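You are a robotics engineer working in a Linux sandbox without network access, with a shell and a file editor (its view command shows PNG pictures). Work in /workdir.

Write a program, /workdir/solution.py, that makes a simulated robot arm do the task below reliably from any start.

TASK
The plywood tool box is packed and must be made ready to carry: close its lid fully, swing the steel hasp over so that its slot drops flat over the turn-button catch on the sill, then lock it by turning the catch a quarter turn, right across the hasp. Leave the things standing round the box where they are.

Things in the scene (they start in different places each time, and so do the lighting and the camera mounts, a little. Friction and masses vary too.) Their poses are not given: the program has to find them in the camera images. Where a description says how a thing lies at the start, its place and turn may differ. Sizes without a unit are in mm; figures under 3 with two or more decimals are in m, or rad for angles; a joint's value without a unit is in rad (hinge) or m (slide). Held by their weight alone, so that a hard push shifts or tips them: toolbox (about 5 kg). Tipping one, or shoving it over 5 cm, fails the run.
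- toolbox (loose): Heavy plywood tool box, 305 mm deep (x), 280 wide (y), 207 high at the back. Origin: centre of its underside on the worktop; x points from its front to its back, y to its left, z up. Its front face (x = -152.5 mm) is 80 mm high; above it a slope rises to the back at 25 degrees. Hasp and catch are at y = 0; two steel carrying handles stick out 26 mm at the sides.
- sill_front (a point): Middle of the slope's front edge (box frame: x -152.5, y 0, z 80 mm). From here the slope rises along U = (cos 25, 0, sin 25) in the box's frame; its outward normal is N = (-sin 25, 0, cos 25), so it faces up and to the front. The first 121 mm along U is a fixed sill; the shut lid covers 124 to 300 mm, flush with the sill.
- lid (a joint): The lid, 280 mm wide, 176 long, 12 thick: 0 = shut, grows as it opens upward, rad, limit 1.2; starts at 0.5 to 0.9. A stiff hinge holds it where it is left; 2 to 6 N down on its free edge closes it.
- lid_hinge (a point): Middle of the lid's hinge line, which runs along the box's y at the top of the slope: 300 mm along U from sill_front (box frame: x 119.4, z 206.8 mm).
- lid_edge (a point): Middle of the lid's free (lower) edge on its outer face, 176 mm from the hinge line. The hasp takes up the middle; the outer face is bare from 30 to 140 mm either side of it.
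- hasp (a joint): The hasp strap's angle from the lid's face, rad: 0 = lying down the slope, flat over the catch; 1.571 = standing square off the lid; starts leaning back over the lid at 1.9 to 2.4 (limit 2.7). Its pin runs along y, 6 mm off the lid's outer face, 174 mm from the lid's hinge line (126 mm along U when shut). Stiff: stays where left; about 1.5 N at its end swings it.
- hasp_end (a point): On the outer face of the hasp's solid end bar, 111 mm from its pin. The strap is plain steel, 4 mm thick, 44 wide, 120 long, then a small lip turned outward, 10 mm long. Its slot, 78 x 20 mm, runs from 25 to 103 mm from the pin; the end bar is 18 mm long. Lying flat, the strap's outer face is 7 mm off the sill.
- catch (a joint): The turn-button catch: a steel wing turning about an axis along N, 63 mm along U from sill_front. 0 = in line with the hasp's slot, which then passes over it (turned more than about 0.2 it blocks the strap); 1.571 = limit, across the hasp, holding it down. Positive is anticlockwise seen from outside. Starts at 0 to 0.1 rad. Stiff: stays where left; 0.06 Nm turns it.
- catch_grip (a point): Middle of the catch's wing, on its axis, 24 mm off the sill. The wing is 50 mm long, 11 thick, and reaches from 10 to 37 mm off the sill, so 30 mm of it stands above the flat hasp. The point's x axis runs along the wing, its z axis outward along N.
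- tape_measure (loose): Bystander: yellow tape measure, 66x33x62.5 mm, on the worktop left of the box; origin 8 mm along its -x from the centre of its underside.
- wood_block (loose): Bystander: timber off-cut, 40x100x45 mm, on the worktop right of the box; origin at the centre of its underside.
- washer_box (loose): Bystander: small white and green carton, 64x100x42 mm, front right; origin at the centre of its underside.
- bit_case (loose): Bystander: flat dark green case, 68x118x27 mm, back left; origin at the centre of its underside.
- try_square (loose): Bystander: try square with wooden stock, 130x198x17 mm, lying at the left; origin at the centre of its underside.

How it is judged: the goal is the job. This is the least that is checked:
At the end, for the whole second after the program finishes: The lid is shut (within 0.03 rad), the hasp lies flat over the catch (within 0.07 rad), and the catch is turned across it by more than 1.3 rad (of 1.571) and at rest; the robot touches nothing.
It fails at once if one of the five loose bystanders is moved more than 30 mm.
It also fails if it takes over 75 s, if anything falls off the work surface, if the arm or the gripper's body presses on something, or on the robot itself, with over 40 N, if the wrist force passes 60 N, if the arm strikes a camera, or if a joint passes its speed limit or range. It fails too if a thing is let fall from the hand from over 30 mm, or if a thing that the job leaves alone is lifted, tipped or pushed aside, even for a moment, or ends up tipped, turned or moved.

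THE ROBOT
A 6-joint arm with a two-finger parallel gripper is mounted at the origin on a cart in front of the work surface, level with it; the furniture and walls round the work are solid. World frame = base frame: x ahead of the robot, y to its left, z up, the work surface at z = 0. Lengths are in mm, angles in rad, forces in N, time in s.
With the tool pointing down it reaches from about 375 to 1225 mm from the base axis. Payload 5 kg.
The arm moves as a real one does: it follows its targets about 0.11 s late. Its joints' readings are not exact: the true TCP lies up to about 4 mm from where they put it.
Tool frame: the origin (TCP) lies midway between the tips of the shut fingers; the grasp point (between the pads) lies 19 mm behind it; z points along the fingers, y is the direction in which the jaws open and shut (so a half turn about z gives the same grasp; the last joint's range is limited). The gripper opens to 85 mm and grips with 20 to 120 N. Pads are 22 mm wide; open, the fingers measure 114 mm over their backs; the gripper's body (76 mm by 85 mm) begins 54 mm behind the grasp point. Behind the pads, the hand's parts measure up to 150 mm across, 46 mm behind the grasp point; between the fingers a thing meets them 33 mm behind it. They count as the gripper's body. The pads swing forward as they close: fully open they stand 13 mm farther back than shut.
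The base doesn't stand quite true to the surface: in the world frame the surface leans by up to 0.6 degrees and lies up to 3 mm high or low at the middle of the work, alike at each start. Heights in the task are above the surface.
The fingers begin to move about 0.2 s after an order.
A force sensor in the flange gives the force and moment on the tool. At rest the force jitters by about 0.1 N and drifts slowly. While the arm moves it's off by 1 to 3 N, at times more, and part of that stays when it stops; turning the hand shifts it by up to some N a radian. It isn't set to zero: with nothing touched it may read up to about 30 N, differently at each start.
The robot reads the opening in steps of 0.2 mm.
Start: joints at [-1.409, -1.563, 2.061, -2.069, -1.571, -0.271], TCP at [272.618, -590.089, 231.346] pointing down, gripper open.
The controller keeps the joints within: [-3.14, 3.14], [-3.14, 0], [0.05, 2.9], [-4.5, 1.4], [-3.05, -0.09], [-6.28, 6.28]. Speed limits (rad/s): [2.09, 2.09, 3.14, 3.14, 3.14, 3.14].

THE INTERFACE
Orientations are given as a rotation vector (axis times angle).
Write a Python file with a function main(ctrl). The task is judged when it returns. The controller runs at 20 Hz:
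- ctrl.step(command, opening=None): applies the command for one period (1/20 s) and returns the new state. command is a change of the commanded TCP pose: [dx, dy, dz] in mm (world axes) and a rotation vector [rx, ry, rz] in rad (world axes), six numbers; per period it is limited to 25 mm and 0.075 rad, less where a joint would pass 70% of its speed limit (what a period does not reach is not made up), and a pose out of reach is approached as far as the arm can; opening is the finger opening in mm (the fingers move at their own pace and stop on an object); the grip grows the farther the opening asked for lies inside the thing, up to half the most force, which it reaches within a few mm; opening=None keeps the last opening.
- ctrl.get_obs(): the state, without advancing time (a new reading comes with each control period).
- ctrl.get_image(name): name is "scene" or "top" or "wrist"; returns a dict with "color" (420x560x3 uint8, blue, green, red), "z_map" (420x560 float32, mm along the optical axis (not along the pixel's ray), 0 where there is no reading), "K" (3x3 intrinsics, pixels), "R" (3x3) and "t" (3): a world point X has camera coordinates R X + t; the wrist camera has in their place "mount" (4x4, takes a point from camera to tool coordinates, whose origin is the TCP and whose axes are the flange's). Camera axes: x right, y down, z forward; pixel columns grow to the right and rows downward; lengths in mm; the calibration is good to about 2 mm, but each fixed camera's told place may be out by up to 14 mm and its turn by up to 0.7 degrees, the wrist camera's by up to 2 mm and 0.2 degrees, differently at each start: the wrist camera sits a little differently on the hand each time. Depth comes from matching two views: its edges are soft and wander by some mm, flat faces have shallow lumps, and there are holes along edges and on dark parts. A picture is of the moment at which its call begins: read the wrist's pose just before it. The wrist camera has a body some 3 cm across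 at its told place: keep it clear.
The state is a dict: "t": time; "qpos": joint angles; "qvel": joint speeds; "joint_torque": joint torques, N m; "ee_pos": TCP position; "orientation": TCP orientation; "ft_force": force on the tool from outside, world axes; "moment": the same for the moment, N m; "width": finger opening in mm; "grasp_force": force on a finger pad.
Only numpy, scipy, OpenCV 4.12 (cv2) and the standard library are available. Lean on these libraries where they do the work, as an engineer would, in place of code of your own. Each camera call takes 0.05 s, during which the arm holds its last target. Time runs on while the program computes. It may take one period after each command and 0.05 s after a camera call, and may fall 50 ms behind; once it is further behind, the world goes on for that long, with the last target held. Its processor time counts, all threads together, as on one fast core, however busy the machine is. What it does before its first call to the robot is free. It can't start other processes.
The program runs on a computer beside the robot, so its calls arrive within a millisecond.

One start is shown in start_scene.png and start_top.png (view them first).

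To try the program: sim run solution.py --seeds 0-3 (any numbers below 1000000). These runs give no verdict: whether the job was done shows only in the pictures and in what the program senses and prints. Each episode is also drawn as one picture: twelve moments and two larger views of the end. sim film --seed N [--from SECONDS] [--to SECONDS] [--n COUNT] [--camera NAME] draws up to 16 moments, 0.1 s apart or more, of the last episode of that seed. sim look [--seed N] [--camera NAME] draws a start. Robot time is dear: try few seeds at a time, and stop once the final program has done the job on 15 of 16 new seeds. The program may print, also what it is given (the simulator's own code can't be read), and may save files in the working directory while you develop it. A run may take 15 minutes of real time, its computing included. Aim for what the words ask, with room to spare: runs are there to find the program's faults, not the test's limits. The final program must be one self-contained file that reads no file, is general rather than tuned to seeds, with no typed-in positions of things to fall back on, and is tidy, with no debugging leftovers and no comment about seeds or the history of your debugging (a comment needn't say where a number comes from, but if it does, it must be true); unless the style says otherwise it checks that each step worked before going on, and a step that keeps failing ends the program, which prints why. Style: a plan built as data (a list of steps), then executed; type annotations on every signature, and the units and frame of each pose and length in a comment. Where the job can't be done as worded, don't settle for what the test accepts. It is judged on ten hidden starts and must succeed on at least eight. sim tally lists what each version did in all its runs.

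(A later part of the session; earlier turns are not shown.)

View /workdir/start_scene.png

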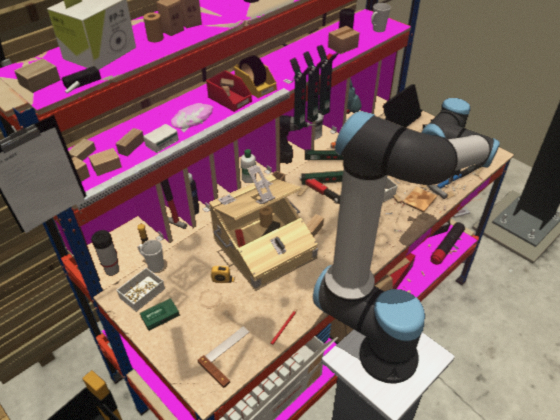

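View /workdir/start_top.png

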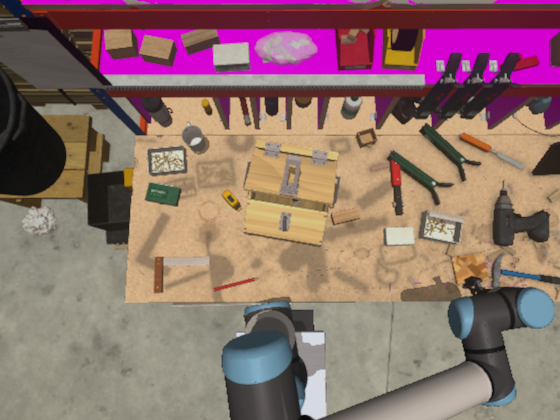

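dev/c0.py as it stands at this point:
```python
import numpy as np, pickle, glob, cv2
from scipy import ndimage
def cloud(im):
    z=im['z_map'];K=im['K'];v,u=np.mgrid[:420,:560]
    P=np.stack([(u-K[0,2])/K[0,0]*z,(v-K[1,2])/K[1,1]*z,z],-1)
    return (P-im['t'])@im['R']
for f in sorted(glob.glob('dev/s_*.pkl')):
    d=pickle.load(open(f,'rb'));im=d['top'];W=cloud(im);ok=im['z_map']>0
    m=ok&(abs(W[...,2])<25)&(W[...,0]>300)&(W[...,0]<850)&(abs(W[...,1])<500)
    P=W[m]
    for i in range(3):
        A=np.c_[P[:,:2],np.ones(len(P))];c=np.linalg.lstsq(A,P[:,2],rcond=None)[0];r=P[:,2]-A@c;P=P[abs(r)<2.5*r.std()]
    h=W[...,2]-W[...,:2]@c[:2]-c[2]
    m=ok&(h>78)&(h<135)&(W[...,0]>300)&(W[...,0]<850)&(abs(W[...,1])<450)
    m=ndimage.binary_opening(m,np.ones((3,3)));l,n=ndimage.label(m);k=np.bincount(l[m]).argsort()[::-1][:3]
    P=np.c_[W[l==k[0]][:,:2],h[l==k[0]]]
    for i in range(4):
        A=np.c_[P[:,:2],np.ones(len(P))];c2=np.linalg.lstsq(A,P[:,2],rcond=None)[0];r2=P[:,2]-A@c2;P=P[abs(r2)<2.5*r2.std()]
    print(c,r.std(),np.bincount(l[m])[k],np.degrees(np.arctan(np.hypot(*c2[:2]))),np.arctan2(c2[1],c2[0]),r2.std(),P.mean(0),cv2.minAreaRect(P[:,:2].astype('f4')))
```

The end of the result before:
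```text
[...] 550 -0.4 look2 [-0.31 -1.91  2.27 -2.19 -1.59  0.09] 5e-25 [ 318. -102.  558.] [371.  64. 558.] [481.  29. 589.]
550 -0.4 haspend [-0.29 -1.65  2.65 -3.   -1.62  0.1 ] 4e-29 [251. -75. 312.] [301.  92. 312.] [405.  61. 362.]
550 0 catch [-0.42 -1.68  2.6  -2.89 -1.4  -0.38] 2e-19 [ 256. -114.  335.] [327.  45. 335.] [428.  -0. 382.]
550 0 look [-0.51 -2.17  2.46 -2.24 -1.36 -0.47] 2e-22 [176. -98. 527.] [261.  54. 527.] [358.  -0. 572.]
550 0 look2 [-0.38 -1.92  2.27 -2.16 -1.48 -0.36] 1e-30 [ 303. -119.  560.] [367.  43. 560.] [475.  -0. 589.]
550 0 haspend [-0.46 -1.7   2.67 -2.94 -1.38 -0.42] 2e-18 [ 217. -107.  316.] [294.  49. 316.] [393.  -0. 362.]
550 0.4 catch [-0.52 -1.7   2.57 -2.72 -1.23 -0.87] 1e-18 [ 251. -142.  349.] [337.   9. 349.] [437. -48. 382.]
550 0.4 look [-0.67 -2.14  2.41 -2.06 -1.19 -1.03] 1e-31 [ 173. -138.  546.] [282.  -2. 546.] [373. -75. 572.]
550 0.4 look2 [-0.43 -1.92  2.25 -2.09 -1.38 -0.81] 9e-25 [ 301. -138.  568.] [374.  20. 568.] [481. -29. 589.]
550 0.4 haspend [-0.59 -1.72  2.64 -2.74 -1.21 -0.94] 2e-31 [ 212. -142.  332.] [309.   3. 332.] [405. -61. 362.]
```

```bash
cd /workdir; cat > dev/p1.py <<'E'
import numpy as np, pickle, time, cv2
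from scipy import ndimage
from scipy.spatial.transform import Rotation as Ro
def cloud(im):
    z=im['z_map'];K=im['K'];v,u=np.mgrid[:420,:560]
    P=np.stack([(u-K[0,2])/K[0,0]*z,(v-K[1,2])/K[1,1]*z,z],-1)
    return (P-im['t'])@im['R']
def main(ctrl):
    im=ctrl.get_image('top');W=cloud(im);ok=im['z_map']>0;h=W[...,2]
    m=ok&(h>78)&(h<140)&(W[...,0]>300)&(W[...,0]<850)&(abs(W[...,1])<450)
    m=ndimage.binary_opening(m,np.ones((3,3)));l,n=ndimage.label(m);P=W[l==np.bincount(l[m]).argmax()]
    for i in range(4):
        A=np.c_[P[:,:2],np.ones(len(P))];c2=np.linalg.lstsq(A,P[:,2],rcond=None)[0];r2=P[:,2]-A@c2;P=P[abs(r2)<2.5*r2.std()]
    yaw=np.arctan2(c2[1],c2[0]);C=P.mean(0);Y=Ro.from_euler('z',yaw);print(C,yaw)
    o=ctrl.get_obs();st=[o['ee_pos'],Ro.from_rotvec(o['orientation'])];log=[]
    def go(p,R,T,w=None):
        n=int(T*20);dp=p-st[0];dr=(R*st[1].inv()).as_rotvec();s0=0
        for i in range(1,n+1):
            s=.5-.5*np.cos(np.pi*i/n);log.append(ctrl.step(np.r_[dp,dr]*(s-s0),w));s0=s
        st[:]=p,R
    def tool(t):return Y*Ro.from_euler('y',-t,degrees=True)*Ro.from_euler('x',np.pi)
    D={'C':C,'yaw':yaw,'v':[]}
    def snap():
        for i in range(8):log.append(ctrl.step(np.zeros(6)))
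        o=ctrl.get_obs();print(o['t'],o['ee_pos']-st[0],(Ro.from_rotvec(o['orientation'])*st[1].inv()).as_rotvec(),o['width'],o['ft_force'])
        D['v'].append((o,ctrl.get_image('wrist'),ctrl.get_image('wrist')))
    go(st[0]+[30,60,170],st[1],1)
    go(C+Y.apply([-70,0,230]),tool(15),2.5);snap()
    go(C+Y.apply([-90,0,130]),tool(20),1.2);snap()
    go(st[0],st[1],.8,26);snap()
    D['log']=log
    pickle.dump(D,open('/workdir/dev/w_%d.pkl'%(time.time()*1000),'wb'))
E
sim run dev/p1.py --seeds 0-1
cat > dev/v1.py <<'E'
import numpy as np, pickle, glob, cv2
from scipy.spatial.transform import Rotation as Ro
def cloud(im,o):
    z=im['z_map'];K=im['K'];v,u=np.mgrid[:420,:560]
    P=np.stack([(u-K[0,2])/K[0,0]*z,(v-K[1,2])/K[1,1]*z,z],-1)
    P=P@im['mount'][:3,:3].T+im['mount'][:3,3]
    return P@Ro.from_rotvec(o['orientation']).as_matrix().T+o['ee_pos']
rows=[]
for f in sorted(glob.glob('dev/w_*.pkl')):
    D=pickle.load(open(f,'rb'));a=[];b=[]
    N=Ro.from_euler('z',D['yaw']).apply([-.4226,0,.9063])
    for o,im,im2 in D['v']:
        n=(cloud(im,o)-D['C'])@N
        h=cv2.applyColorMap(np.clip((n+15)/60*255,0,255).astype(np.uint8),cv2.COLORMAP_TURBO);h[im['z_map']==0]=0
        a.append(im['color']);b.append(h)
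        m=(im['z_map']>0)&(im2['z_map']>0);print(np.median(abs(im['z_map']-im2['z_map'])[m]))
    rows+=[np.hstack(a),np.hstack(b)]
cv2.imwrite('dev/a.png',np.vstack(rows))
E
python3 dev/v1.py
```

View /workdir/dev/a.png

```text
seed 0: ran (8.35 s)
  peaks (forces smoothed over 0.04 s; joint_speed as a share of its limit): {'wrist_N': 1.25, 'joint_speed': 0.3}
  printed:
    [545.37950055 -65.89605327 108.71728019] -0.3345309737243825
    3.95 [ 0.00101808  0.00606739 -0.00064166] [ 7.33323041e-06 -2.87476619e-06  1.38809764e-05] 85.47 [  2.173184    11.00768593 -22.43945563]
    5.65 [ 0.00022561 -0.0020633   0.00224038] [-2.44733088e-06 -3.88000695e-06 -2.00463470e-06] 85.47 [  2.43689668  11.54889889 -22.05007638]
    6.95 [0.002065   0.0015121  0.00186595] [-1.97582941e-06 -1.00744321e-05  7.23982822e-06] 25.974 [  2.51066679  11.57475098 -22.06446524]
seed 1: ran (8.35 s)
  peaks (forces smoothed over 0.04 s; joint_speed as a share of its limit): {'wrist_N': 1.25, 'joint_speed': 0.34}
  printed:
    [500.76240007  79.02424821 102.48850856] 0.3967924536549209
    3.95 [-0.00435537  0.00506252 -0.00308052] [1.15123793e-05 5.76632594e-06 8.12069976e-06] 85.47 [ 1.83130739 -6.89095558 -5.05823715]
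    5.65 [-0.0031294  -0.00313486  0.00167844] [ 1.59137289e-06 -2.27536706e-06 -1.23644269e-05] 85.47 [ 1.45972174 -6.97893389 -3.66409869]
    6.95 [-0.00265764 -0.00014632 -0.00083749] [ 9.20822188e-06 -1.12056347e-06 -6.87803161e-06] 25.974 [ 1.5755849  -6.9217971  -3.65452329]
seed 0 drawn, picture: /workdir/pics/film_6_0.png
seed 1 drawn, picture: /workdir/pics/film_6_1.png
2 run
0.7976074
0.737854
0.7420387
0.8130264
0.7352295
0.75107
```

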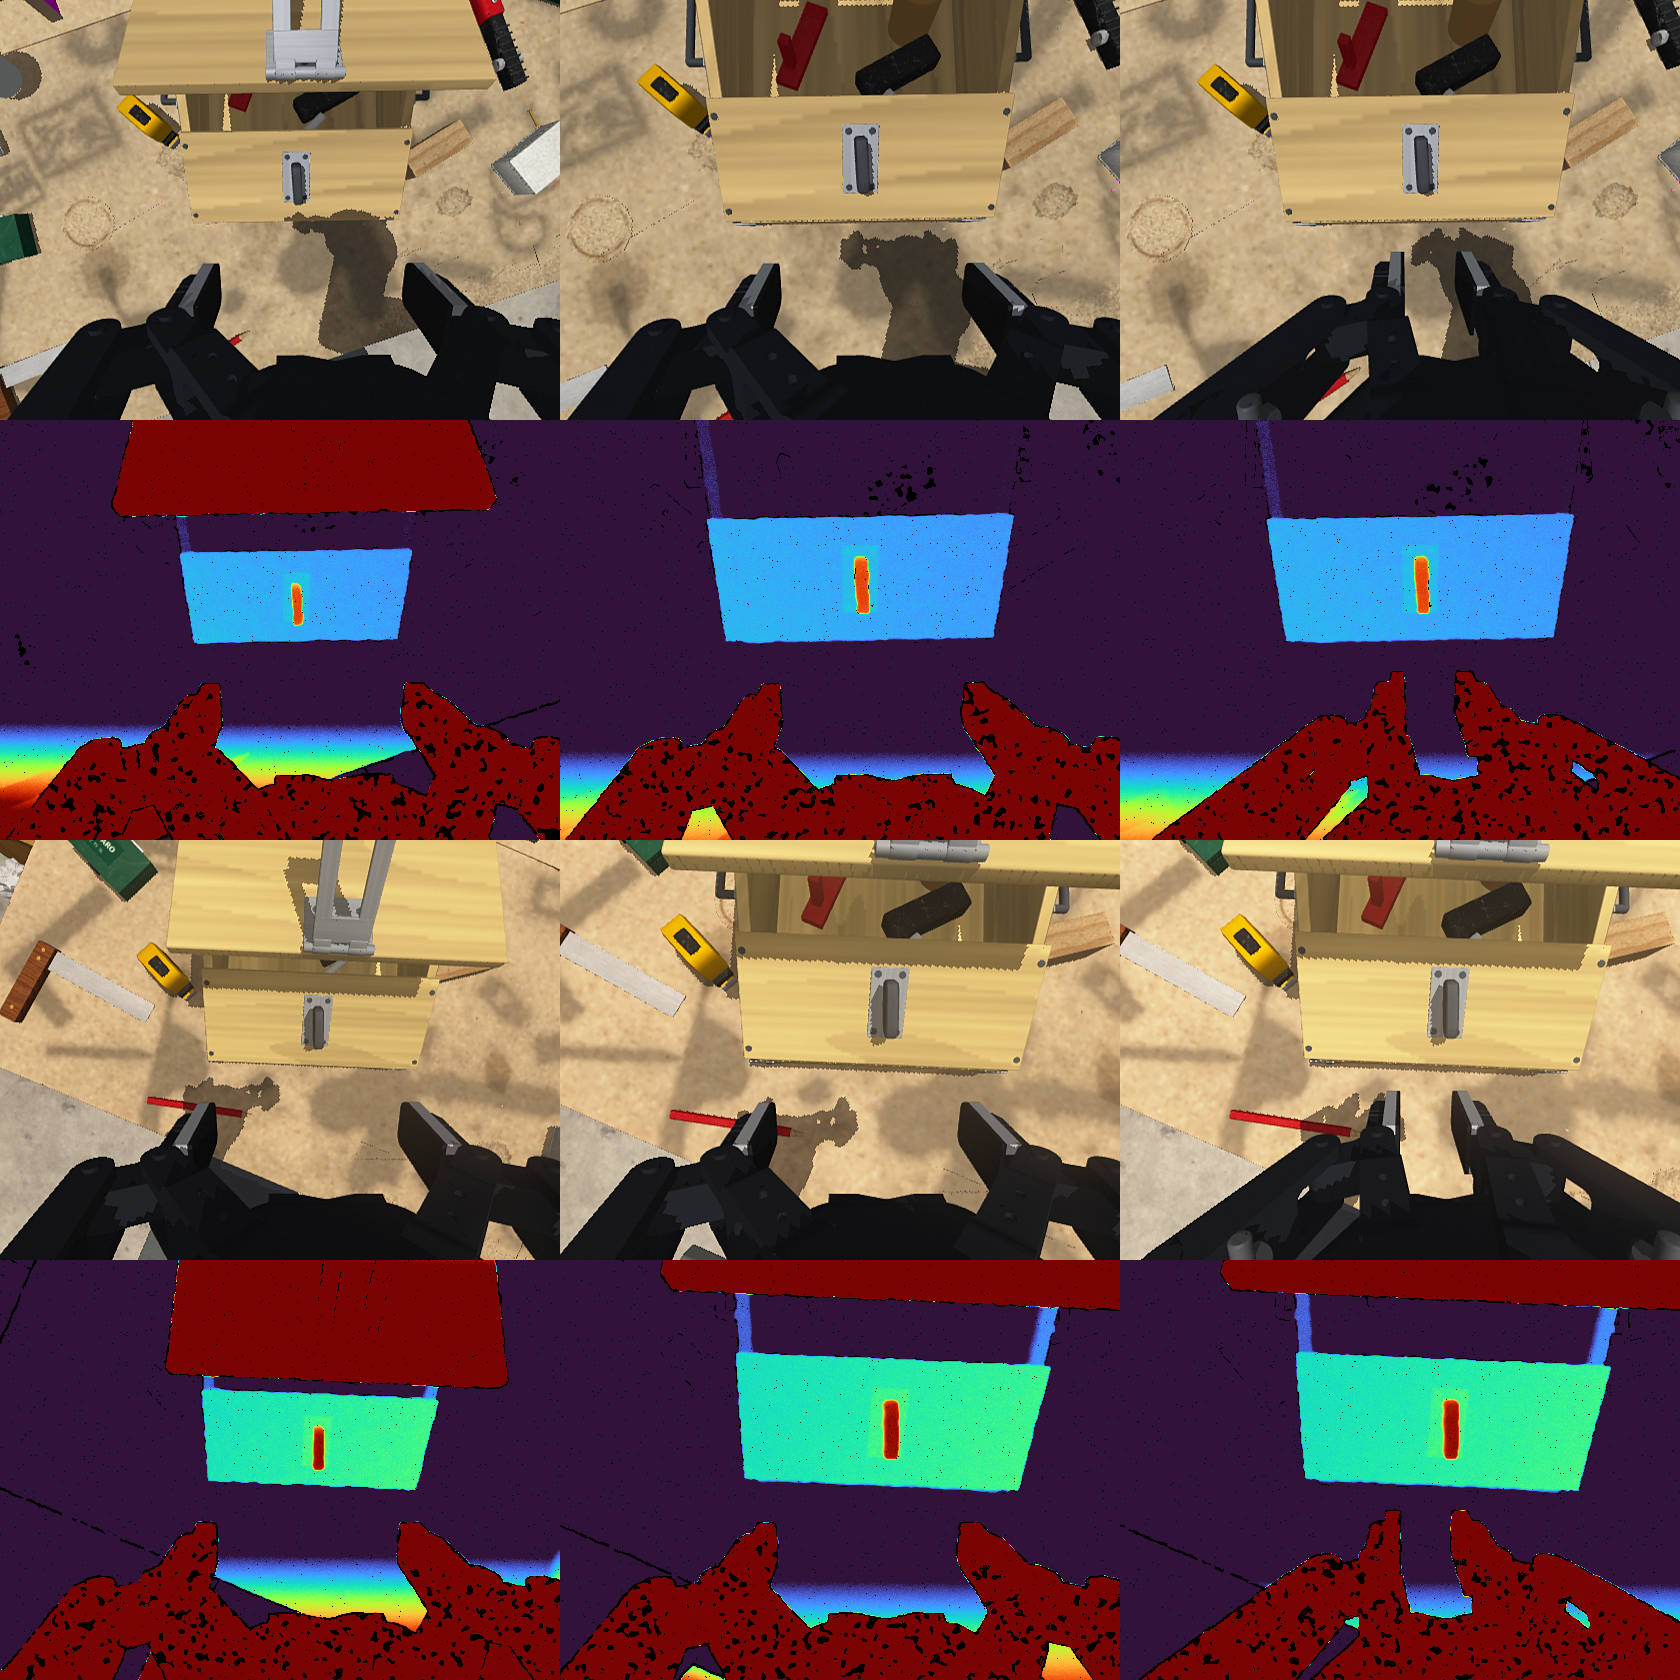

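```bash
cd /workdir; cat > solution.py <<'E'
"""Shut the tool box's lid, swing its hasp over the catch and turn the catch.

The top camera finds the box roughly; the wrist camera then measures its pose and its
three joints, and does so again after every step. The job is the list PLAN.

Units: mm, rad, s, N, N m. Frames:
  world  the robot's base: x ahead, y left, z up.
  box    centre of the box's underside: x to its back, y to its left, z up.
  slope  origin at sill_front: s up the slope (U), y as the box's, n outward (N).
  tool   origin at the TCP: z along the fingers, y along the jaws' travel.
"""
from dataclasses import dataclass
from typing import Any, Callable, Optional, Sequence

import cv2
import numpy as np
from scipy import ndimage
from scipy.spatial.transform import Rotation

Array = np.ndarray


class StepError(Exception):
    """A motion or a measurement did not go as it should."""


@dataclass(frozen=True)
class Pose:
    """Pose of a child frame in a parent frame."""

    pos: Array  # mm, parent frame
    rot: Rotation  # child axes to parent axes

    def __matmul__(self, child: "Pose") -> "Pose":
        return Pose(self.apply(child.pos), self.rot * child.rot)

    def apply(self, points: Array) -> Array:
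        """Points (mm) from the child frame to the parent frame."""
        return points @ self.rot.as_matrix().T + self.pos

    def inv(self) -> "Pose":
        return Pose(-self.rot.inv().apply(self.pos), self.rot.inv())


def vec(x: float, y: float, z: float) -> Array:
    return np.array([x, y, z], float)


def about(axis: str, angle: float) -> Rotation:
    """A turn by `angle` (rad) about a coordinate axis."""
    return Rotation.from_euler(axis, angle)


# ---- The box, from the task's description ----
SLOPE_ANGLE = np.radians(25.0)  # rad
SLOPE_IN_BOX = Pose(vec(-152.5, 0, 80), about("y", -SLOPE_ANGLE))  # mm, box frame
BOX_WIDTH = 280.0  # mm along y
SILL_LENGTH = 121.0  # mm along s
LID_HINGE = vec(300, 0, 0)  # mm, slope frame
HASP_PIN = vec(126, 0, 6)  # mm, slope frame, lid shut
HASP_FACE = 7.0  # mm along n: outer face of the flat hasp
CATCH_AXIS = vec(63, 0, 0)  # mm, slope frame
WING_THICKNESS = 11.0  # mm
CATCH_LIMIT = 1.571  # rad

# ---- What counts as done (rad) ----
LID_SHUT = 0.015
HASP_FLAT = 0.035
CATCH_LOCKED = 1.47

# ---- Tool poses ----
FINGERS_DOWN = about("x", np.pi)  # tool z down the parent's z, camera on its +x side
VIEW = Pose(vec(-160, 0, 340), about("y", -0.26) * FINGERS_DOWN)  # mm, box frame
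PUSH_ROT = about("y", -0.17) * FINGERS_DOWN  # box frame: for pushing the lid and the hasp
TRANSIT_HEIGHT = 420.0  # mm, world z of the TCP on its way to the box
LID_PUSH_RADIUS = 155.0  # mm from the lid's hinge
LID_PUSH_SIDE = 108.0  # mm, box y: the hand passes beside the standing hasp
HASP_PUSH_RADIUS = 98.0  # mm from the hasp's pin
HASP_ENTRY = vec(255, 0, 35)  # mm, slope frame: behind the hasp however far it leans
PRESS_GAP = 10.0  # mm along n: the TCP creeps from this far off a seated face
CATCH_HOVER = 90.0  # mm along n: TCP height for the close look at the wing
CATCH_GRIP = 15.0  # mm along n: TCP height while it holds the wing

# ---- Finger openings (mm) ----
SHUT = 0.0
STRADDLE = 26.0  # one finger on each rail of the hasp, the wing between them
WING_GRIP = WING_THICKNESS - 2.0

# ---- Speeds and forces ----
PERIOD = 0.05  # s
FAST, SLOW, CREEP = 260.0, 70.0, 5.0  # mm/s, mean
TURN_SPEED, TURN_CREEP = 0.7, 0.12  # rad/s, mean
LID_SEAT_FORCE = 14.0  # N
HASP_SEAT_FORCE = 8.0  # N
FORCE_LIMIT = 30.0  # N: any motion is given up at this force
CATCH_STOP_MOMENT = 0.3  # N m
YIELD_GAIN = 0.012  # mm per period and N, while the fingers hold the wing
YIELD_DEADBAND = 1.5  # N
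TRIES = 3


# --------------------------------------------------------------------------- the arm
class Arm:
    """Force-guarded Cartesian motion. Poses are the TCP's, in the world frame (mm)."""

    def __init__(self, ctrl: Any) -> None:
        self.ctrl = ctrl
        self.obs = ctrl.get_obs()
        self.target = self.pose()
        self.bias = self.raw_wrench()

    def pose(self) -> Pose:
        return Pose(np.array(self.obs["ee_pos"]), Rotation.from_rotvec(self.obs["orientation"]))

    def raw_wrench(self) -> Array:
        return np.r_[self.obs["ft_force"], self.obs["moment"]]

    def force(self) -> Array:
        """Outside force on the tool, N, world axes."""
        return (self.raw_wrench() - self.bias)[:3]

    def moment(self) -> Array:
        """Outside moment on the tool, N m, world axes."""
        return (self.raw_wrench() - self.bias)[3:]

    def step(self, target: Pose, opening: Optional[float] = None, guarded: bool = True) -> None:
        """Command `target` and the finger `opening` (mm) for one period."""
        turn = (target.rot * self.target.rot.inv()).as_rotvec()
        self.obs = self.ctrl.step(np.r_[target.pos - self.target.pos, turn], opening)
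        self.target = target
        force = np.linalg.norm(self.force())
        if guarded and force > FORCE_LIMIT:
            raise StepError(f"the hand met a force of {force:.0f} N")

    def hold(self, seconds: float, opening: Optional[float] = None) -> None:
        for _ in range(round(seconds / PERIOD)):
            self.step(self.target, opening, guarded=False)

    def settle(self) -> None:
        """Come to rest in free space and zero the force sensor there."""
        self.hold(0.3)
        readings = []
        for _ in range(3):
            self.hold(PERIOD)
            readings.append(self.raw_wrench())
        self.bias = np.mean(readings, axis=0)
        self.target = self.pose()

    def follow(self, points: Sequence[Array], rot: Rotation, speed: float,
               opening: Optional[float] = None, guarded: bool = True) -> None:
        """Go through `points` (mm, world) at a mean `speed` (mm/s), turning to `rot`."""
        start = self.target
        path = np.vstack([start.pos, points])
        along = np.r_[0, np.cumsum(np.linalg.norm(np.diff(path, axis=0), axis=1))]
        turn = (rot * start.rot.inv()).as_rotvec()
        seconds = max(along[-1] / speed, np.sqrt(along[-1]) / 20,
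                      np.linalg.norm(turn) / TURN_SPEED, PERIOD)
        for share in eased(seconds):
            pos = np.array([np.interp(share * along[-1], along, column) for column in path.T])
            self.step(Pose(pos, Rotation.from_rotvec(share * turn) * start.rot), opening, guarded)

    def move(self, goal: Pose, speed: float, opening: Optional[float] = None,
             guarded: bool = True) -> None:
        """Go straight to `goal` at a mean `speed` (mm/s)."""
        self.follow([goal.pos], goal.rot, speed, opening, guarded)

    def press(self, direction: Array, travel: float, force: float) -> None:
        """Creep along a unit `direction` (world), at most `travel` mm, until `force` N resists."""
        stride = CREEP * PERIOD  # mm
        for _ in range(round(travel / stride)):
            self.step(Pose(self.target.pos + stride * direction, self.target.rot))
            if -self.force() @ direction > force:
                return
        raise StepError("the fingers met no stop where one should be")

    def twist(self, angle: float, opening: float) -> None:
        """Turn `angle` (rad) anticlockwise as seen from the wrist, yielding to side forces."""
        force = self.target.rot.inv().apply(self.force())[:2]  # N, tool x and y
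        give = YIELD_GAIN * (force - np.clip(force, -YIELD_DEADBAND, YIELD_DEADBAND))  # mm
        self.step(self.target @ Pose(np.r_[give, 0.0], about("z", -angle)), opening)

    def wrist_cloud(self) -> Array:
        """Points seen by the wrist camera (mm, world frame), without the hand's own."""
        self.obs = self.ctrl.get_obs()
        tool = self.pose()
        image = self.ctrl.get_image("wrist")
        mount = image["mount"]
        points = camera_points(image)[image["z_map"] > 0] @ mount[:3, :3].T + mount[:3, 3]
        return tool.apply(points[points[:, 2] > 15])


def eased(seconds: float) -> Array:
    """Share of a motion done after each period, starting and ending at rest."""
    count = int(np.ceil(seconds / PERIOD))
    return 0.5 - 0.5 * np.cos(np.pi * np.arange(1, count + 1) / count)


# ------------------------------------------------------------------------ perception
def camera_points(image: dict) -> Array:
    """One point per pixel (mm, camera frame)."""
    z, k = image["z_map"], image["K"]
    row, column = np.indices(z.shape)
    return np.dstack([(column - k[0, 2]) / k[0, 0] * z, (row - k[1, 2]) / k[1, 1] * z, z])


def between(values: Array, low: float, high: float) -> Array:
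    return (values > low) & (values < high)


def require(selected: Array, least: int, what: str) -> Array:
    """`selected`, if it has at least `least` entries."""
    if len(selected) < least:
        raise StepError(f"{what} is not in the picture")
    return selected


def fit_plane(points: Array) -> tuple[Array, Array]:
    """A point (mm) of the points' plane and its upward normal, outliers left out."""
    inliers = points
    for _ in range(5):
        centre = inliers.mean(axis=0)
        normal = np.linalg.eigh(np.cov(inliers.T))[1][:, 0]
        distance = np.abs((points - centre) @ normal)
        inliers = points[distance < 3.5 * np.median(distance)]
    return centre, normal * np.sign(normal[2])


def find_box(image: dict) -> Pose:
    """Rough pose of the box (mm, world frame): its sill is a wide patch sloping at 25 degrees."""
    cloud = (camera_points(image) - image["t"]) @ image["R"]
    sill_top = SLOPE_IN_BOX.apply(vec(SILL_LENGTH, 0, 0))[2]  # mm above the worktop
    at_height = (image["z_map"] > 0) & between(cloud[..., 2], 65, sill_top + 20)
    labels, _ = ndimage.label(ndimage.binary_opening(at_height, np.ones((5, 5))))
    for label in np.flatnonzero(np.bincount(labels.ravel())[1:] > 600) + 1:
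        patch = cloud[labels == label]
        centre, normal = fit_plane(patch)
        patch = patch[np.abs((patch - centre) @ normal) < 8]
        if abs(np.arccos(normal[2]) - SLOPE_ANGLE) > 0.12:
            continue
        middle, sides, degrees = cv2.minAreaRect(patch[:, :2].astype(np.float32))
        if abs(max(sides) - BOX_WIDTH) > 35:
            continue
        uphill = np.arctan2(-normal[1], -normal[0])
        yaw = uphill + (np.radians(degrees) - uphill + np.pi / 4) % (np.pi / 2) - np.pi / 4
        rot = about("z", yaw)
        sill_middle = SLOPE_IN_BOX.apply(vec(SILL_LENGTH / 2, 0, 0))  # mm, box frame
        return Pose(vec(*middle, sill_middle[2]) - rot.apply(sill_middle), rot)
    raise StepError("the top camera shows no sill of a tool box")


def outline(along: Array, across: Array, starts: Array, width: float) -> Array:
    """Per strip of `along` (mm): its middle and the least and greatest `across` (mm)."""
    rows = []
    for start in starts:
        strip = require(across[between(along, start, start + width)], 20, "the sill's edge")
        rows.append([start + width / 2, *np.percentile(strip, [0.5, 99.5])])
    return np.array(rows)


def fit_slope(cloud: Array, guess: Pose) -> Pose:
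    """Pose of the slope frame (mm, world) from the sill's face and edges in a world `cloud`."""
    slope = guess
    for depth in (30, 6):  # mm along n within which the sill is sought
        local = slope.inv().apply(cloud)
        s, y, n = local.T
        bare = between(s, 20, 100) & between(np.abs(y), 35, 115) & (np.abs(n) < depth)
        centre, normal = fit_plane(require(local[bare], 500, "the sill"))
        tilt = Rotation.from_rotvec(np.cross([0, 0, 1], normal))
        slope = slope @ Pose(normal * (centre @ normal), tilt)

        s, y, n = slope.inv().apply(cloud).T
        face = (np.abs(n) < 2.5) & between(s, -45, 110) & (np.abs(y) < 190)
        front = outline(y[face], s[face], np.arange(-100, 100, 10), 10)
        sides = outline(s[face], y[face], np.arange(30, 90, 10), 10)
        skew, front_s = np.polyfit(front[:, 0], front[:, 1], 1)
        if abs(np.median(sides[:, 2] - sides[:, 1]) - BOX_WIDTH) > 15:
            raise StepError("the sill's measured width is not the box's")
        middle_y = np.median(sides[:, 1:].mean(axis=1) + skew * (sides[:, 0] - front_s))
        slope = slope @ Pose(vec(front_s + skew * middle_y, middle_y, 0),
                             about("z", -np.arctan(skew)))
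    return slope


def polar(points: Array, hinge: Array) -> tuple[Array, Array]:
    """Radius (mm) and angle (rad, 0 = down the slope) of slope-frame points about a hinge."""
    s, _, n = (points - hinge).T
    return np.hypot(s, n), np.arctan2(n, -s)


def lid_angle(points: Array) -> float:
    """The lid's angle (rad) from points in the slope frame (mm)."""
    radius, angle = polar(points, LID_HINGE)
    face = between(np.abs(points[:, 1]), 45, 120) & between(radius, 90, 168) & (angle > -0.08)
    return float(np.median(require(angle[face], 200, "the lid")))


def hasp_angle(points: Array) -> float:
    """The hasp's angle (rad) from points in the slope frame (mm); the lid must be shut."""
    radius, angle = polar(points, HASP_PIN * [1, 1, 0] + [0, 0, HASP_FACE])
    strap = between(np.abs(points[:, 1]), 12, 20) & between(radius, 70, 115)
    off_wood = points[:, 2] > HASP_FACE / 2
    return float(np.median(require(angle[strap & off_wood], 30, "the hasp")))


def find_wing(points: Array) -> tuple[Array, float]:
    """The catch's axis (mm, slope frame, n = 0) and angle (rad) from slope-frame points."""
    near = np.linalg.norm((points - CATCH_AXIS)[:, :2], axis=1) < 34
    top = require(points[near & between(points[:, 2], 31, 42), :2], 60, "the catch's wing")
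    along = np.linalg.eigh(np.cov(top.T))[1][:, 1]
    angle = (np.arctan2(along[1], along[0]) + np.pi / 4) % np.pi - np.pi / 4
    axes = about("z", angle).as_matrix()[:2, :2]
    middle = axes @ np.percentile(top @ axes, [3, 97], axis=0).mean(axis=0)
    return np.r_[middle, 0.0], float(angle)


# --------------------------------------------------------------------------- the job
class Job:
    """The arm and what was last seen of the box."""

    def __init__(self, ctrl: Any) -> None:
        self.arm = Arm(ctrl)
        self.box: Optional[Pose] = None  # mm, world frame
        self.points = np.empty((0, 3))  # mm, slope frame: the last wrist picture

    @property
    def slope(self) -> Pose:
        """The slope frame in the world (mm)."""
        return self.box @ SLOPE_IN_BOX

    def overhead(self, point: Array) -> Array:
        """The world point (mm) at the view pose's height over a world `point`."""
        x, y, _ = self.box.inv().apply(point)
        return self.box.apply(vec(x, y, VIEW.pos[2]))

    def look(self) -> None:
        """From the view pose, measure the box anew."""
        self.arm.settle()
        cloud = self.arm.wrist_cloud()
        slope = fit_slope(cloud, self.slope)
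        self.box = slope @ SLOPE_IN_BOX.inv()
        self.points = slope.inv().apply(cloud)

    def withdraw(self) -> None:
        """Let go, back off along the fingers and return to the view pose, clear of the hasp."""
        arm = self.arm
        if arm.obs["grasp_force"] > 0 and arm.obs["width"] > WING_THICKNESS / 2:
            arm.hold(0.6, STRADDLE)
        arm.move(arm.target @ Pose(vec(0, 0, -45), Rotation.identity()), FAST, guarded=False)
        above = self.overhead(arm.target.pos)
        view = self.box @ VIEW
        side = self.box.inv().apply(above)[1]
        arm.follow([above, self.box.apply(VIEW.pos + [0, side, 0])], view.rot, FAST)
        arm.move(view, FAST)


def arc(hinge: Array, radius: float, start: float, end: float) -> Array:
    """Points (mm, slope frame) round `hinge` from angle `start` to `end` (rad)."""
    angles = np.linspace(start, end, 30)
    return hinge + radius * np.c_[-np.cos(angles), np.zeros_like(angles), np.sin(angles)]


def approach_box(job: Job) -> None:
    """Find the box from above and bring the wrist camera over its sill."""
    arm = job.arm
    job.box = find_box(arm.ctrl.get_image("top"))
    view = job.box @ VIEW
    raised = [np.r_[pose.pos[:2], TRANSIT_HEIGHT] for pose in (arm.target, view)]
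    arm.move(Pose(raised[0], arm.target.rot), FAST)
    arm.follow([raised[1], view.pos], view.rot, FAST)


def close_lid(job: Job) -> None:
    """With shut fingers, push the lid round its hinge, beside the hasp, until it seats."""
    arm, slope, rot = job.arm, job.slope, job.box.rot * PUSH_ROT
    path = slope.apply(arc(LID_HINGE + [0, LID_PUSH_SIDE, 0], LID_PUSH_RADIUS,
                           lid_angle(job.points) + 0.15, PRESS_GAP / LID_PUSH_RADIUS))
    arm.move(Pose(job.box.apply(VIEW.pos + [0, LID_PUSH_SIDE, 0]), rot), FAST, SHUT)
    arm.follow([job.overhead(path[0]), path[0]], rot, FAST)
    arm.settle()
    arm.follow(path, rot, SLOW)
    arm.press(slope.rot.apply([0, 0, -1]), PRESS_GAP + 6, LID_SEAT_FORCE)


def swing_hasp(job: Job) -> None:
    """Reach behind the hasp and push it round its pin until it lies on the sill."""
    arm, slope, rot = job.arm, job.slope, job.box.rot * PUSH_ROT
    entry = slope.apply(HASP_ENTRY)
    last = (HASP_FACE + PRESS_GAP - HASP_PIN[2]) / HASP_PUSH_RADIUS  # rad
    arm.move(Pose(job.overhead(entry), rot), FAST, STRADDLE)
    arm.move(Pose(entry, rot), FAST)
    arm.settle()
    arm.follow(slope.apply(arc(HASP_PIN, HASP_PUSH_RADIUS, 2.2, last)), rot, SLOW)
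    arm.press(slope.rot.apply([0, 0, -1]), PRESS_GAP + 6, HASP_SEAT_FORCE)


def turn_catch(job: Job) -> None:
    """Grip the wing lightly and turn it until its stop is felt."""
    arm, slope = job.arm, job.slope

    def over_wing(points: Array, height: float) -> Pose:
        """Tool pose (mm, world) in line with the wing, the TCP `height` mm off the sill."""
        axis, angle = find_wing(points)
        return slope @ Pose(axis + [0, 0, height], about("z", angle) * FINGERS_DOWN)

    arm.move(over_wing(job.points, CATCH_HOVER), FAST, STRADDLE)
    arm.settle()
    close_up = slope.inv().apply(arm.wrist_cloud())
    arm.move(over_wing(close_up, CATCH_GRIP), SLOW)
    arm.settle()

    for opening in np.r_[np.linspace(WING_THICKNESS + 7, WING_GRIP, 25), [WING_GRIP] * 10]:
        arm.twist(0.0, opening)
    if abs(arm.obs["width"] - WING_THICKNESS) > 3 or arm.obs["grasp_force"] <= 0:
        raise StepError("the fingers did not close on the wing")

    margin = 0.12  # rad: the stop is sought from this far before it
    swing = max(CATCH_LIMIT - find_wing(close_up)[1] - margin, 0.01)
    turns = swing * np.diff(eased(swing / TURN_SPEED), prepend=0)
    search = np.full(round(2.5 * margin / (TURN_CREEP * PERIOD)), TURN_CREEP * PERIOD)
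    normal = slope.rot.apply([0, 0, 1])
    for angle in np.r_[turns, search]:
        arm.twist(angle, WING_GRIP)
        if -arm.moment() @ normal > CATCH_STOP_MOMENT:
            return


@dataclass(frozen=True)
class Goal:
    """A joint of the box and the range (rad) in which it has to be."""

    joint: str
    measure: Callable[[Array], float]  # slope-frame points (mm) to rad
    low: float
    high: float

    def check(self, points: Array) -> str:
        """The measured angle as text; raises StepError if it is out of range."""
        angle = self.measure(points)
        text = f"{self.joint} at {angle:.3f} rad"
        if not self.low <= angle <= self.high:
            raise StepError(f"{text}, not within {self.low} to {self.high}")
        return text


@dataclass(frozen=True)
class Step:
    """An action, and the goals that the wrist camera must confirm after it."""

    name: str
    action: Callable[[Job], None]
    touches_box: bool
    goals: tuple[Goal, ...]


LID_SEEN = Goal("lid", lid_angle, -LID_SHUT, 1.25)
LID = Goal("lid", lid_angle, -LID_SHUT, LID_SHUT)
HASP = Goal("hasp", hasp_angle, -HASP_FLAT, HASP_FLAT)
CATCH = Goal("catch", lambda points: find_wing(points)[1], CATCH_LOCKED, 1.7)

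PLAN = [
    Step("find the box", approach_box, False, (LID_SEEN,)),
    Step("close the lid", close_lid, True, (LID,)),
    Step("swing the hasp", swing_hasp, True, (LID, HASP)),
    Step("turn the catch", turn_catch, True, (LID, HASP, CATCH)),
]


def run_step(job: Job, step: Step) -> bool:
    """Try a step until its goals are confirmed; False if it keeps failing."""
    for attempt in range(1, TRIES + 1):
        try:
            try:
                step.action(job)
            finally:
                if step.touches_box:
                    job.withdraw()
                if job.box is not None:
                    job.look()
            print(f"{step.name}: " + ", ".join(goal.check(job.points) for goal in step.goals))
            return True
        except StepError as error:
            print(f"{step.name}: try {attempt} failed: {error}")
    return False


def main(ctrl: Any) -> None:
    job = Job(ctrl)
    for step in PLAN:
        if not run_step(job, step):
            print(f"Stopped: could not {step.name} in {TRIES} tries.")
            return
    print("Done: the lid is shut, the hasp is down and the catch is turned across it.")
E
cat > dev/tail.py <<'E'

_main=main
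def main(ctrl):
    import pickle,time,sys
    L=[];I=[];B=[]
    class C:
        def get_obs(s):return ctrl.get_obs()
        def step(s,c,o=None):
            r=ctrl.step(c,o);f=sys._getframe(1);names=[]
            while f: names.append(f.f_code.co_name);f=f.f_back
            a=sys._getframe(1).f_locals['self']
            L.append((r,c,o,names[1:4],a.bias.copy(),a.target.pos));return r
        def get_image(s,n):
            o=ctrl.get_obs();r=ctrl.get_image(n);I.append((n,o,r));return r
    lk=Job.look
    def look(j):
        lk(j);B.append((j.box.pos,j.box.rot.as_euler('zyx')))
        print('  t %.1f box'%j.arm.obs['t'],j.box.pos.round(1),j.box.rot.as_euler('ZYX').round(3),'wing',[np.round(x,3) for x in find_wing(j.points)])
    Job.look=look
    try:_main(C())
    finally:
        n='/workdir/dev/r_%d_%d.pkl'%(time.time(),B[0][0][0] if B else 0);print(n)
        pickle.dump((L,I),open(n,'wb'))
E
cat > dev/t.py <<'E'
import sys,glob,pickle;sys.path.insert(0,'/workdir')
from solution import *
for f in sorted(glob.glob('dev/s_*.pkl')):
    b=find_box(pickle.load(open(f,'rb'))['top']);print(b.pos,b.rot.as_rotvec())
for f in sorted(glob.glob('dev/w_*.pkl')):
    D=pickle.load(open(f,'rb'));r=about('z',D['yaw']);g=Pose(D['C']-r.apply([-97,0,105]),r)@SLOPE_IN_BOX
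    for o,im,_ in D['v']:
        class C:
            get_obs=lambda s:o
            get_image=lambda s,n:im
        cl=Arm(C()).wrist_cloud();s=fit_slope(cl,g);b=s@SLOPE_IN_BOX.inv();p=s.inv().apply(cl)
        print(b.pos.round(1),s.pos.round(1),b.rot.as_euler('ZYX').round(4),find_wing(p),end=' ')
        try:print(lid_angle(p))
        except StepError as e:print(e)
E
python3 dev/t.py
```

```text
[642.69584551 -14.83731758   0.        ] [ 0.          0.         -0.21517756]
[570.08022528 -49.15350799   0.        ] [0.         0.         0.15983487]
[583.97809404 104.56494741   0.        ] [0.         0.         0.35193747]
[638.19160521 -94.27423222   0.        ] [ 0.          0.         -0.31542107]
[ 6.343e+02 -9.800e+01 -4.000e-01] [489.8 -50.9  80.6] [-0.3155  0.007   0.0007] (array([ 6.24560082e+01, -5.77770659e-02,  0.00000000e+00]), 0.05946710213893347) 0.8103958026109319
[633.3 -97.8  -1.1] [488.8 -50.9  80. ] [-0.3133  0.0071 -0.0009] (array([62.52533001,  0.4621986 ,  0.        ]), 0.05201329958267609) the lid is not in the picture
[633.2 -97.7  -1.2] [488.8 -50.5  79.9] [-3.158e-01  7.600e-03  3.000e-04] (array([62.89848386,  0.16442521,  0.        ]), 0.05549479341439634) the lid is not in the picture
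[5.954e+02 8.470e+01 2.000e-01] [453.   32.   81.3] [0.3524 0.0073 0.0044] (array([61.57200807, -0.59899606,  0.        ]), 0.07412259578333735) 0.6091536684369159
[594.4  83.7  -0.7] [451.8  31.4  80.5] [0.3489 0.008  0.0059] (array([62.48750616,  0.26524481,  0.        ]), 0.09084353369992426) 0.617540839432178
[594.4  83.6  -0.8] [452.   30.9  80.5] [0.3528 0.0079 0.0043] (array([62.82540425,  0.69808798,  0.        ]), 0.08698469165472389) 0.6171506910100661
```

```bash
cd /workdir; cat solution.py dev/tail.py > dev/run.py; sim run dev/run.py --seeds 0
```

```text
seed 0: ran (45.1 s)
  peaks (forces smoothed over 0.04 s; joint_speed as a share of its limit): {'wrist_N': 18.1, 'joint_speed': 0.4}
  printed:
      t 3.9 box [ 6.344e+02 -9.850e+01 -3.000e-01] [-0.32   0.008  0.003] wing [array([6.2235e+01, 5.4000e-02, 0.0000e+00]), np.float64(0.078)]
    find the box: lid at 0.808 rad
      t 12.2 box [ 6.348e+02 -9.800e+01 -2.000e-01] [-0.321  0.008  0.003] wing [array([61.944, -0.328,  0.   ]), np.float64(0.056)]
    close the lid: lid at 0.001 rad
    swing the hasp: try 1 failed: the sill's edge is not in the picture
    swing the hasp: try 2 failed: the sill's edge is not in the picture
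    swing the hasp: try 3 failed: the sill's edge is not in the picture
    Stopped: could not swing the hasp in 3 tries.
    /workdir/dev/r_1799222511_634.pkl
seed 0 drawn, picture: /workdir/pics/film_7_0.png
1 run
```

View /workdir/pics/film_7_0.png

```bash
cd /workdir; cat > dev/plot.py <<'E'
import sys,glob,pickle,numpy as np,cv2
from scipy.spatial.transform import Rotation as Ro
f=sys.argv[1] if len(sys.argv)>1 else sorted(glob.glob('dev/r_*.pkl'))[-1]
L,I=pickle.load(open(f,'rb'))
t=np.array([l[0]['t'] for l in L]);R=Ro.from_rotvec([l[0]['orientation'] for l in L])
F=R.inv().apply([l[0]['ft_force']-l[4][:3] for l in L]);M=R.inv().apply([l[0]['moment']-l[4][3:] for l in L])
W=np.array([[l[0]['width'],l[0]['grasp_force']] for l in L]);Q=np.array([l[0]['qpos'] for l in L]);print(Q.min(0),Q.max(0))
def pl(Y,lo,hi,st):
    im=np.full((260,1680,3),255,np.uint8);X=lambda t_:(t_/t[-1]*1640+30);yy=lambda y:(hi-y)/(hi-lo)*259
    for g in np.arange(lo,hi,st):cv2.line(im,(0,int(yy(g))),(1680,int(yy(g))),(220,)*3);cv2.putText(im,'%.2g'%g,(0,int(yy(g))),0,.4,0)
    for g in range(0,int(t[-1]),2):cv2.putText(im,str(g),(int(X(g)),12),0,.4,0)
    for y,c in zip(Y.T,[(0,0,255),(0,160,0),(255,0,0)]):cv2.polylines(im,[np.c_[X(t),yy(y)].astype('i4')],0,c)
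    return im
ims=[im['color'] for n,o,im in I if n=='wrist'][:6];ims+=[0*ims[0]]*(6-len(ims))
cv2.imwrite('dev/a.png',np.vstack([pl(F,-25,15,5),pl(M[:,2:],-.6,.8,.2),pl(W,0,60,10),np.hstack(ims[:3]),np.hstack(ims[3:])]))
E
python3 dev/plot.py
```

View /workdir/dev/a.png

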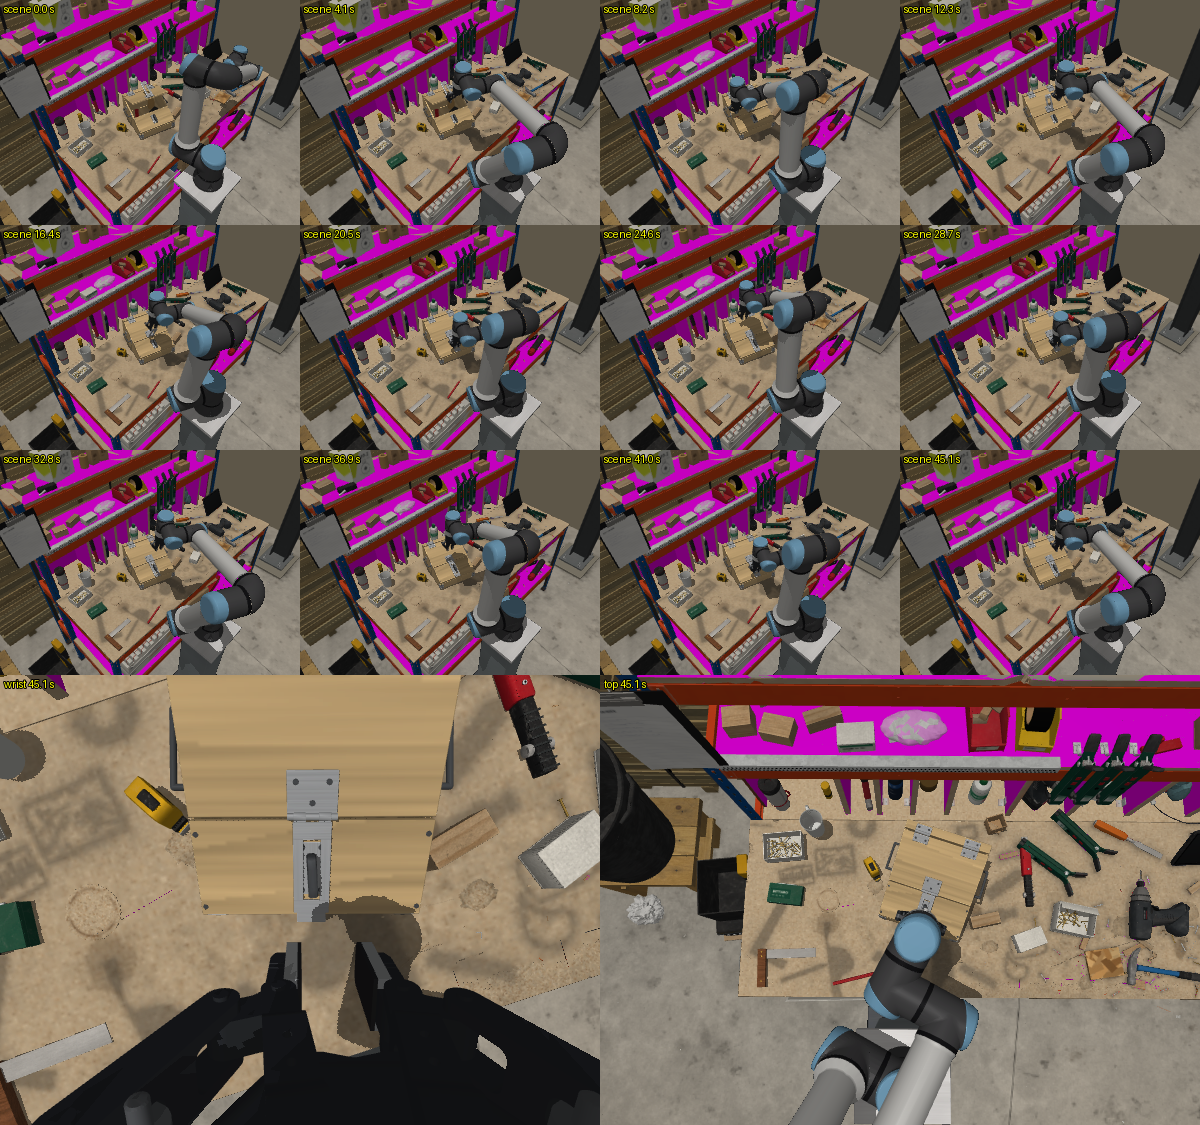

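```text
[-1.40904904 -2.10322764  1.81214605 -2.56970469 -1.59096527 -0.32524602] [-0.22783601 -1.50738296  2.51350338 -1.71525925 -1.50743038  0.08988834]
```

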